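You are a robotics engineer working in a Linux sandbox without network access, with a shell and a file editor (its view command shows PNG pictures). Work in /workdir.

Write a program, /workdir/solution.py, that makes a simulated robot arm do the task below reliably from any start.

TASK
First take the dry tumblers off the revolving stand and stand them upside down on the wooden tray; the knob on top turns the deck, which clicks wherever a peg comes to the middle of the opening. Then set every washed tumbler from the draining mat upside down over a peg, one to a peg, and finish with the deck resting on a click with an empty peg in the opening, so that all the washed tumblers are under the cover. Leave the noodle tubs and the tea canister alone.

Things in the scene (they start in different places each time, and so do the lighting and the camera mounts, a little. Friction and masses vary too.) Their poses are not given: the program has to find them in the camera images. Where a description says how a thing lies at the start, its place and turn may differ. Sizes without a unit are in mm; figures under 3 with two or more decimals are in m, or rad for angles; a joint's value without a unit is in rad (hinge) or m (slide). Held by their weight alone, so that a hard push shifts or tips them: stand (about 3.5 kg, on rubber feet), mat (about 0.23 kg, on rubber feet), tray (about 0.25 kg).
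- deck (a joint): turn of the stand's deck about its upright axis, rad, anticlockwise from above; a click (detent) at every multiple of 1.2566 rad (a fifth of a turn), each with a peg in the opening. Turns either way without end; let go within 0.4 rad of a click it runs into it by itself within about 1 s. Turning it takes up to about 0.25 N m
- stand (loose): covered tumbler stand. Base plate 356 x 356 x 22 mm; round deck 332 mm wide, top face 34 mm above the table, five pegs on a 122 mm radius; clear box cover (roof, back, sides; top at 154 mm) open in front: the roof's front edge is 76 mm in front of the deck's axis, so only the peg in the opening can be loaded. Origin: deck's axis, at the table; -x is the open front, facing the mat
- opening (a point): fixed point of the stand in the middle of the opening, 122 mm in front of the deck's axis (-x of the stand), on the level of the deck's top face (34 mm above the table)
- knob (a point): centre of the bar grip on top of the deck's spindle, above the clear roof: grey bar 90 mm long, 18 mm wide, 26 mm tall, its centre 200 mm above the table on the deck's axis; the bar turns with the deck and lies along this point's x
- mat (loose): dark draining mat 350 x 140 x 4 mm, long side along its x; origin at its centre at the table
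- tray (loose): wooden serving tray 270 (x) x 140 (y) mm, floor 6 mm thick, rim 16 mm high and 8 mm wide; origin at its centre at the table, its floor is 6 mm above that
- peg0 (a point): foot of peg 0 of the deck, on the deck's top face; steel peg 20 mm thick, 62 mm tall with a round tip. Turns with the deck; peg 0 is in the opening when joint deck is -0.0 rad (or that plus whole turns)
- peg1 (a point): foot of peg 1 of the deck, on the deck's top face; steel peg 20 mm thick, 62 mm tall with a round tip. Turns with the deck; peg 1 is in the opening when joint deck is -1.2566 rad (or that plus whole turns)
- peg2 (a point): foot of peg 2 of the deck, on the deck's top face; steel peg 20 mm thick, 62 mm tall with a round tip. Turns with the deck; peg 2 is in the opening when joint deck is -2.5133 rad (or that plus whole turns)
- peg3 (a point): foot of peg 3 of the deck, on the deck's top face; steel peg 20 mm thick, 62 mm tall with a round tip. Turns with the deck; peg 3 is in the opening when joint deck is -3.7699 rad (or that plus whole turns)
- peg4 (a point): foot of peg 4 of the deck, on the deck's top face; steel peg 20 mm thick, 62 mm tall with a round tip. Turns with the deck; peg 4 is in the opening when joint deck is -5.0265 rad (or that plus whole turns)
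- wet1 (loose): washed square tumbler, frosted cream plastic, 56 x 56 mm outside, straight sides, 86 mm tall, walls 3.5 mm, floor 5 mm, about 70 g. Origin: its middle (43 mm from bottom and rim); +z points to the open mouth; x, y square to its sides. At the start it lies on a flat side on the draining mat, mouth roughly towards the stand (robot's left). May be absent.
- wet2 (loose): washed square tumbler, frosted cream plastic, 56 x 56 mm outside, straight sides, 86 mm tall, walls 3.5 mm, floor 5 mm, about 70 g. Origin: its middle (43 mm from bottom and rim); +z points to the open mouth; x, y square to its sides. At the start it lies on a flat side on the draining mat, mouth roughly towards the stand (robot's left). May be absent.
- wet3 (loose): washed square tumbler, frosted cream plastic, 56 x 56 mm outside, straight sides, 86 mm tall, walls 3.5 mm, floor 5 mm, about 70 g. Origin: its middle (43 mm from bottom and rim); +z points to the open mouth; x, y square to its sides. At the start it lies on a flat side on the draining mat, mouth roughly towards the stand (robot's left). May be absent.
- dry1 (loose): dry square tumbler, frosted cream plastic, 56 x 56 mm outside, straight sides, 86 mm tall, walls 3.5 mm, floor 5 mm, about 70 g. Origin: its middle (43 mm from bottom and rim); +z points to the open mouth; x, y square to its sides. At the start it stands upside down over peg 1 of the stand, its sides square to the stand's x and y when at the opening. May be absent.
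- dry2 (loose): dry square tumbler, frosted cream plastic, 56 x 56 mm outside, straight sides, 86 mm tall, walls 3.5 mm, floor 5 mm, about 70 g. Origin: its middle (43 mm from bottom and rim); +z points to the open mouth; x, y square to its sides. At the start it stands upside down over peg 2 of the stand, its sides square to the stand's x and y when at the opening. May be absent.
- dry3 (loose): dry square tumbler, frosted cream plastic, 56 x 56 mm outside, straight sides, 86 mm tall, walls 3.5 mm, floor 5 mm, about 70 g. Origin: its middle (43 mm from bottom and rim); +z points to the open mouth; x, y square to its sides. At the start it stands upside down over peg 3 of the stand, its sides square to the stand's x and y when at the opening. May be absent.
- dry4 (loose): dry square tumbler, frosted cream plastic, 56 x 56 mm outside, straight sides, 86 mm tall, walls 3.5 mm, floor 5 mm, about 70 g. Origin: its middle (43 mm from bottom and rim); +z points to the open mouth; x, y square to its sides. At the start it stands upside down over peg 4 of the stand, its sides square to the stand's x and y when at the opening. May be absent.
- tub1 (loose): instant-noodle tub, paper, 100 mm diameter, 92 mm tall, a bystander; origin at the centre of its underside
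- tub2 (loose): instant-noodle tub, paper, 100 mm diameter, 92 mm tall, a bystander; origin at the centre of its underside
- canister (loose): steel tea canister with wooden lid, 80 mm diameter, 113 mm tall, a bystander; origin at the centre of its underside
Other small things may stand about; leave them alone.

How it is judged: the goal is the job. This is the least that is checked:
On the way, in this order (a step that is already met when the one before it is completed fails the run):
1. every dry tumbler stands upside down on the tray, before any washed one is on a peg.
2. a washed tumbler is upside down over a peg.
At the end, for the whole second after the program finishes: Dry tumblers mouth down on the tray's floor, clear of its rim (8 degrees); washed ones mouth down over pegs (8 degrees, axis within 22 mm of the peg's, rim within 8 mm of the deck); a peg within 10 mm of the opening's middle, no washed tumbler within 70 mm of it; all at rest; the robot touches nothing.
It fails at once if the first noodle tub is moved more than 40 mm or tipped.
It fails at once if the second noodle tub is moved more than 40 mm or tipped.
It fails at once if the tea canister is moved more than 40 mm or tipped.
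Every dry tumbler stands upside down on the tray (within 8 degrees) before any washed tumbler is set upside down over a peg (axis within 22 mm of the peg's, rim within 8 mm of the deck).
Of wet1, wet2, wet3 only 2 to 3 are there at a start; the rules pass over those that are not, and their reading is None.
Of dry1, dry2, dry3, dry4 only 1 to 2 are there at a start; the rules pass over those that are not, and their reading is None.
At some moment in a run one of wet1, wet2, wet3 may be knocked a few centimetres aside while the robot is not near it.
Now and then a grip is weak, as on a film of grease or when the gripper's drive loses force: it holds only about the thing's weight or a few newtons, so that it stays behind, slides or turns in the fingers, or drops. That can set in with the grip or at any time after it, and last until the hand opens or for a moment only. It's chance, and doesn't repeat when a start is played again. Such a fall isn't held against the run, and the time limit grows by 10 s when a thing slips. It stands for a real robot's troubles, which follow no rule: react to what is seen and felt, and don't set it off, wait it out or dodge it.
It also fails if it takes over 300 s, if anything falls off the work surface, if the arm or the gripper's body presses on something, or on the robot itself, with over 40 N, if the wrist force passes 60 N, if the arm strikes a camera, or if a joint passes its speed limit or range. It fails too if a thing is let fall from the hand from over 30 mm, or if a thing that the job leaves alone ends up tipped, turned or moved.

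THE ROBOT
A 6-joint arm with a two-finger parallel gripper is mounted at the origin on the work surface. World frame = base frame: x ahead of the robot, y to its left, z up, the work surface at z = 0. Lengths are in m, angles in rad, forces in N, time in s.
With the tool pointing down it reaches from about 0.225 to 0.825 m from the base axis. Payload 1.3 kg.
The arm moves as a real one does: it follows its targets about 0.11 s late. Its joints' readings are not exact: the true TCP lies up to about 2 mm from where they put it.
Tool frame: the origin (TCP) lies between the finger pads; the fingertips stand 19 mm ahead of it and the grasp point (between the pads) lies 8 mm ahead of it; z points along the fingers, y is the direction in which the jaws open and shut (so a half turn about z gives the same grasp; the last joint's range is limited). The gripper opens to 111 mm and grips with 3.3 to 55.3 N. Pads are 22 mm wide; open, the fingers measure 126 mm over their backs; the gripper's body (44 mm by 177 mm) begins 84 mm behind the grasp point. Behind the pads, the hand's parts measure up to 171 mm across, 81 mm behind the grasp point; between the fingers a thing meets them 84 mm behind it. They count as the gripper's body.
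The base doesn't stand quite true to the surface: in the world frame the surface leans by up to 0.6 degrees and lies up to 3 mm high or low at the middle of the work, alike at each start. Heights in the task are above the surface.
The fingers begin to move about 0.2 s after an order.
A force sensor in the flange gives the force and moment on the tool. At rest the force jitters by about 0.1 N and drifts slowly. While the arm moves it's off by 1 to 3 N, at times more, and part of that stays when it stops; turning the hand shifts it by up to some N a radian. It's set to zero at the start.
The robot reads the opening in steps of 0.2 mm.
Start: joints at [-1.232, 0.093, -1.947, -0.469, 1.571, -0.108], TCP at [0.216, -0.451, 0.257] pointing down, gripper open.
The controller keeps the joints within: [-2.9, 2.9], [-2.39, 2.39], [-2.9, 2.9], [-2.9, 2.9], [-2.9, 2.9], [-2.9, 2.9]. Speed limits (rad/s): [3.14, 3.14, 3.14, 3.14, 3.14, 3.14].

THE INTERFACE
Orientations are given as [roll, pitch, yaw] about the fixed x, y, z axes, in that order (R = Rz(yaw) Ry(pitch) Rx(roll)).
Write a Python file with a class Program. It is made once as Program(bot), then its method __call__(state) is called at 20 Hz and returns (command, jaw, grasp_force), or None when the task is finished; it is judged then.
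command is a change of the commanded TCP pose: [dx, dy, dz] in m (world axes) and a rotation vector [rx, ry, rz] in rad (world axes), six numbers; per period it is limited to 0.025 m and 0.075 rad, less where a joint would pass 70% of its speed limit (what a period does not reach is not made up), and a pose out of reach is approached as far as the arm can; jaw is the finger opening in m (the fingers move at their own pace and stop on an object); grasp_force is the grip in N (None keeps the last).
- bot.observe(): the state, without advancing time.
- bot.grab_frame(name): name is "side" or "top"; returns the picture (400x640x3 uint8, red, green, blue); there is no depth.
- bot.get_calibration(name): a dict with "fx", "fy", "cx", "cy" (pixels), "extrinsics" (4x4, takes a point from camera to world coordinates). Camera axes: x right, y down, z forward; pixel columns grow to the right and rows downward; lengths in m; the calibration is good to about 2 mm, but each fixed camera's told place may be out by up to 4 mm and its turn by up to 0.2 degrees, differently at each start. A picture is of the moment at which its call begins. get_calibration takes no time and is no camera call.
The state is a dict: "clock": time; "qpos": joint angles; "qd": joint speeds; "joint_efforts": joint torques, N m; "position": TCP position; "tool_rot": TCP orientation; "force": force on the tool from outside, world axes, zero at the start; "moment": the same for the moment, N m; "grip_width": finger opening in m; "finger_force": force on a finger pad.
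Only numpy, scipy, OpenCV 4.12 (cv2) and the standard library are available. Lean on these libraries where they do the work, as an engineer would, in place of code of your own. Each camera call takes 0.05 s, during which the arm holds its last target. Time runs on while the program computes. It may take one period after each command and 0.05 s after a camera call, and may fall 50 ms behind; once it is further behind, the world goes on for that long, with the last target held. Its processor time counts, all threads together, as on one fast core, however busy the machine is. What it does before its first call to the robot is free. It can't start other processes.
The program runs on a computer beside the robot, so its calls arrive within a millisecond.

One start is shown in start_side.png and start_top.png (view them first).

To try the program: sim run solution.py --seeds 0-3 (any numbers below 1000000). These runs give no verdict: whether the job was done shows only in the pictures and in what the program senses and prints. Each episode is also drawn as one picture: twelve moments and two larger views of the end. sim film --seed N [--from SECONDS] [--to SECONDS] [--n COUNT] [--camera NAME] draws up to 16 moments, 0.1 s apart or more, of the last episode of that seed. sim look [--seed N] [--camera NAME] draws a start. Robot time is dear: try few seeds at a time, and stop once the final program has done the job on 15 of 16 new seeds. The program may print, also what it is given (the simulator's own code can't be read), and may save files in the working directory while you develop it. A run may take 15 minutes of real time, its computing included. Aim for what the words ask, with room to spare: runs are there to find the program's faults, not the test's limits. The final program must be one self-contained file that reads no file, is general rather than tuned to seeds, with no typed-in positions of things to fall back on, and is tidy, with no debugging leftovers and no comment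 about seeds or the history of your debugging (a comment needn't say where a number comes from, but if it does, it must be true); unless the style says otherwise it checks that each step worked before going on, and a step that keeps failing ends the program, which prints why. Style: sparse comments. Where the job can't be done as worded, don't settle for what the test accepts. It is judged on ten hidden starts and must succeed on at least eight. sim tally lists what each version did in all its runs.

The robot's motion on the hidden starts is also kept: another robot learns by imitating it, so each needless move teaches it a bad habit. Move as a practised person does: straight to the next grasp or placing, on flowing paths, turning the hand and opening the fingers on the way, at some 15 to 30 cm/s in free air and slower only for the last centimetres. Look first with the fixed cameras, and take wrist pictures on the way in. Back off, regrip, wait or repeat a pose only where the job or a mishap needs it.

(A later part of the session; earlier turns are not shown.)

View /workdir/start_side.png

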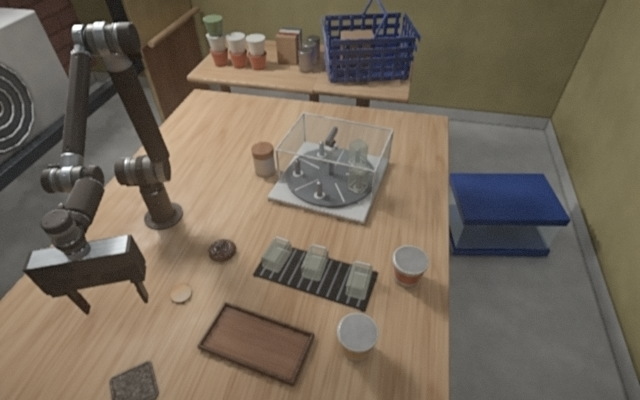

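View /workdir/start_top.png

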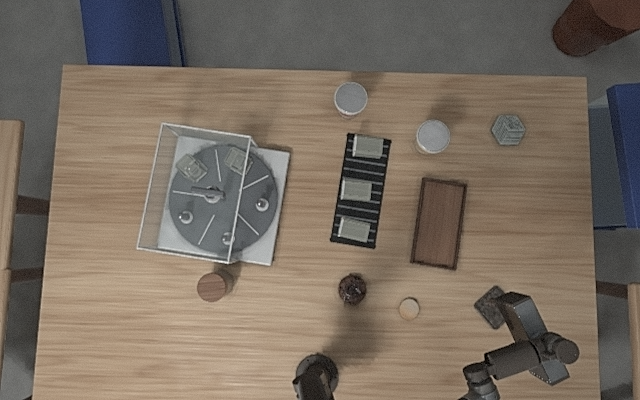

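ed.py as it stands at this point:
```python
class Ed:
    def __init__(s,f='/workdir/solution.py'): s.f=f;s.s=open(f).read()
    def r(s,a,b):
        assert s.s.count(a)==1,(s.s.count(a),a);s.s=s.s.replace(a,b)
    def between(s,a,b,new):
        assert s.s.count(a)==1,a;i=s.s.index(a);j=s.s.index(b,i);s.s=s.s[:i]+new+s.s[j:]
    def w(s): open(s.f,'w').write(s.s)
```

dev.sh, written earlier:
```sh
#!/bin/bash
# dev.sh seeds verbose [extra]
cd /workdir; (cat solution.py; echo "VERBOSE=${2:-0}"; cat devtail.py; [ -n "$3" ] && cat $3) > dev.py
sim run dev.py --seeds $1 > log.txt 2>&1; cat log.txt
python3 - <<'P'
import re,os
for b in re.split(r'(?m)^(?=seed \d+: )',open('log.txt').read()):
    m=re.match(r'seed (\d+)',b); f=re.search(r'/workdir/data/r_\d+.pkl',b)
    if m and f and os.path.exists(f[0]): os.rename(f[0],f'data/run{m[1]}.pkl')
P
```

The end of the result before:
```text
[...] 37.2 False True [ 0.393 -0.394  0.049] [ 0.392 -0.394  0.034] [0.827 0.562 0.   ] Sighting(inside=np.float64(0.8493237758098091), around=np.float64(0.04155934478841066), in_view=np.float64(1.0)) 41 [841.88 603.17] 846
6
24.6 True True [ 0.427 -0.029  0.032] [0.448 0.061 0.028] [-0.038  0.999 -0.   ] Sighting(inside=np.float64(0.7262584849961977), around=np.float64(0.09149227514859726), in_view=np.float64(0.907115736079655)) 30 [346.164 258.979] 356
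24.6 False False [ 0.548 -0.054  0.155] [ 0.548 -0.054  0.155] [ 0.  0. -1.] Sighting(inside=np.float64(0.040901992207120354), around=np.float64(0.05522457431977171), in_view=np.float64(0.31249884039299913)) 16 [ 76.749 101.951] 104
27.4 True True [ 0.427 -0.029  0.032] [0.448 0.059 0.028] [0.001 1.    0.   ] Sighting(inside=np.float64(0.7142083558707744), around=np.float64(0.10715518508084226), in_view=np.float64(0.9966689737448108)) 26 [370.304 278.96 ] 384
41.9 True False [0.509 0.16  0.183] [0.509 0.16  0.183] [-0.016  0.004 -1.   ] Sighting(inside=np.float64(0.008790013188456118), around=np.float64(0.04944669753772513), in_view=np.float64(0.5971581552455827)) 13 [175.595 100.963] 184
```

```bash
cd /workdir; python3 - <<'E'
from ed import Ed
e=Ed('/workdir/sab.py')
e.r("g.choice([.55,.9,.9])","g.choice([.15,.2,.25,.5])")
e.r("    return (r[0],0.0585","""    knob=r[2]==s.KNOB_FORCE and r[1]==0
    if knob and not _S.get('k'): _S['kn']=_S.get('kn',0)+1
    _S['k']=knob
    if knob and _S['kn']==2: return r[0],r[1],3.3
    return (r[0],0.0585""")
e.w()
E
./dev.sh 5,7,9,10 0 sab.py | grep -v "shift \|peaks" || true
```

```text
seed 5: ran (67.78 s, 1.72 s of it while the program computed)
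  printed:
      10.0 LOOSEN False [0.532 0.03  0.173] [1.366 0.15 ]
    10.5 s: the tumbler has left the fingers
      13.4 locate True [ 0.459 -0.075  0.032] [0.373 0.928 0.   ] None [0.885 0.191 1.   ] mouth 67 [668. 526. 686.] 214ms
      13.4 locate True [0.47  0.02  0.028] [ 0.042 -0.999  0.   ] None [0.617 0.098 0.844] mouth 27 [228. 187. 233.] 216ms
      18.8 grip 1.05  [-0.477 -0.002 -0.011] 27 21 16ms
      20.8 release short -4.1
      27.7 grip -0.79  [-0.034 -0.002  0.001] 191 184 16ms
      29.0 release short 3.6
    33.1 s: the knob did not follow the hand
      44.4 LOOSEN True [0.538 0.106 0.175] [3.003 0.5  ]
      44.8 grip 0.92  [-0.07   0.004 -0.008] 135 103 20ms
    45.2 s: the tumbler met something on its way down
      48.5 locate True [0.556 0.111 0.077] [ 0.  0. -1.] 0 [0.697 0.067 1.   ] mouth 33 [271. 342. 343.] 232ms
      59.9 grip -0.79  [-0.023 -0.008  0.007] 199 190 16ms
      61.1 release short 5.4
    Done: dry tumblers on the tray, washed ones under the cover.
    /workdir/data/r_1160.pkl
seed 7: ran (79.1 s, 3.55 s of it while the program computed)
  printed:
      11.4 grip 0.0  [-0.081  0.002  0.008] 93 83 16ms
      11.7 LOOSEN False [ 0.5   -0.255  0.127] [2.755 0.5  ]
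    12.5 s: the tumbler has left the fingers
      16.3 locate True [ 0.475 -0.358  0.034] [-0.067  0.998 -0.   ] None [0.807 0.046 1.   ] mouth 41 [712. 619. 724.] 219ms
      21.4 grip -0.92  [-0.058  0.001  0.001] 426 422 19ms
      23.2 release short 1.4
    28.7 s: the knob did not follow the hand
      34.0 locate True [ 0.505 -0.116  0.032] [0.015 1.    0.   ] None [0.894 0.078 0.999] mouth 51 [669. 576. 683.] 223ms
      38.9 grip 0.0  [0.06  0.001 0.006] 65 60 16ms
      40.6 release short 3.3
      44.0 LOOSEN True [ 0.671 -0.123  0.032] [0.333 0.15 ]
      47.2 grip -0.92  [-0.049  0.001  0.005] 269 259 16ms
      48.5 release short 3.3
      59.7 grip -0.79  [ 0.033 -0.005  0.009] 230 225 16ms
      61.0 release short 3.4
      71.4 LOOSEN True [0.507 0.191 0.175] [3.037 0.15 ]
      71.7 grip -0.79  [-0.087 -0.005 -0.002] 231 222 16ms
    72.0 s: the tumbler has left the fingers
      75.6 locate True [0.502 0.43  0.102] [-0.048  0.418 -0.907] None [0.516 0.096 0.926] mouth 9 [ 24.  78. 107.] 216ms
    Stopped: a tumbler lies where the fingers cannot get at it.
    /workdir/data/r_1162.pkl
seed 9: ran (71.58 s, 1.57 s of it while the program computed)
  printed:
      10.7 LOOSEN False [0.545 0.132 0.179] [1.224 0.2  ]
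    11.2 s: the tumbler has left the fingers
      14.8 locate True [0.434 0.06  0.028] [0.998 0.068 0.   ] None [0.656 0.07  0.907] mouth 50 [294. 199. 300.] 220ms
      19.2 grip 1.57  [-0.067 -0.003  0.001] 140 138 16ms
      21.0 release short 0.7
      24.8 grip 0.79  [ 0.159 -0.003  0.003] 227 211 16ms
      26.9 release short -4.4
      30.4 LOOSEN True [ 0.563 -0.017  0.032] [0.203 0.2  ]
      33.8 grip 0.92  [-0.001  0.002  0.003] 166 164 16ms
      35.1 release short 2.6
    39.0 s: the knob did not follow the hand
      44.2 locate True [0.621 0.071 0.028] [-0.403  0.915 -0.   ] None [0.813 0.07  0.995] mouth 50 [496. 404. 509.] 212ms
      50.7 grip -0.79  [-0.067 -0.005  0.   ] 184 180 16ms
      52.0 release short 4.6
      62.5 LOOSEN True [0.583 0.132 0.173] [2.203 0.15 ]
      63.4 grip -0.92 CHANGED [ 0.313 -0.031  0.016] 145 69 16ms
    63.4 s: the tumbler has shifted in the fingers
      63.7 grip -0.6  [ 0.001  0.    -0.   ] 141 141 16ms
      64.6 grip -0.6  [0.127 0.    0.027] 218 204 16ms
      65.6 release short 12.5
    Done: dry tumblers on the tray, washed ones under the cover.
    /workdir/data/r_1163.pkl
seed 10: ran (52.28 s, 1.18 s of it while the program computed)
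  printed:
      11.6 grip 0.0  [0.051 0.004 0.002] 74 66 16ms
      13.5 release short -0.1
      17.4 LOOSEN True [ 0.521 -0.113  0.048] [0.579 0.2  ]
    17.9 s: the tumbler has left the fingers
      21.0 locate True [ 0.701 -0.111  0.032] [-0.332  0.943 -0.   ] None [0.865 0.08  1.   ] mouth 27 [648. 574. 666.] 208ms
      21.0 locate True [ 0.517 -0.099  0.032] [0.003 1.    0.   ] None [0.834 0.088 1.   ] mouth 43 [563. 466. 569.] 212ms
      26.4 LOOSEN True [0.538 0.035 0.138] [2.089 0.15 ]
      27.6 grip -0.79  [-0.14  -0.01   0.008] 227 207 15ms
      28.6 release short 13.5
    32.4 s: the knob did not follow the hand
      44.4 grip -1.05  [-0.05  -0.004  0.001] 242 240 16ms
      45.8 release short 2.7
    Done: dry tumblers on the tray, washed ones under the cover.
    /workdir/data/r_1161.pkl
seed 5 drawn, picture: /workdir/pics/film_29_5.png
seed 7 drawn, picture: /workdir/pics/film_29_7.png
seed 9 drawn, picture: /workdir/pics/film_29_9.png
seed 10 drawn, picture: /workdir/pics/film_29_10.png
4 run
```

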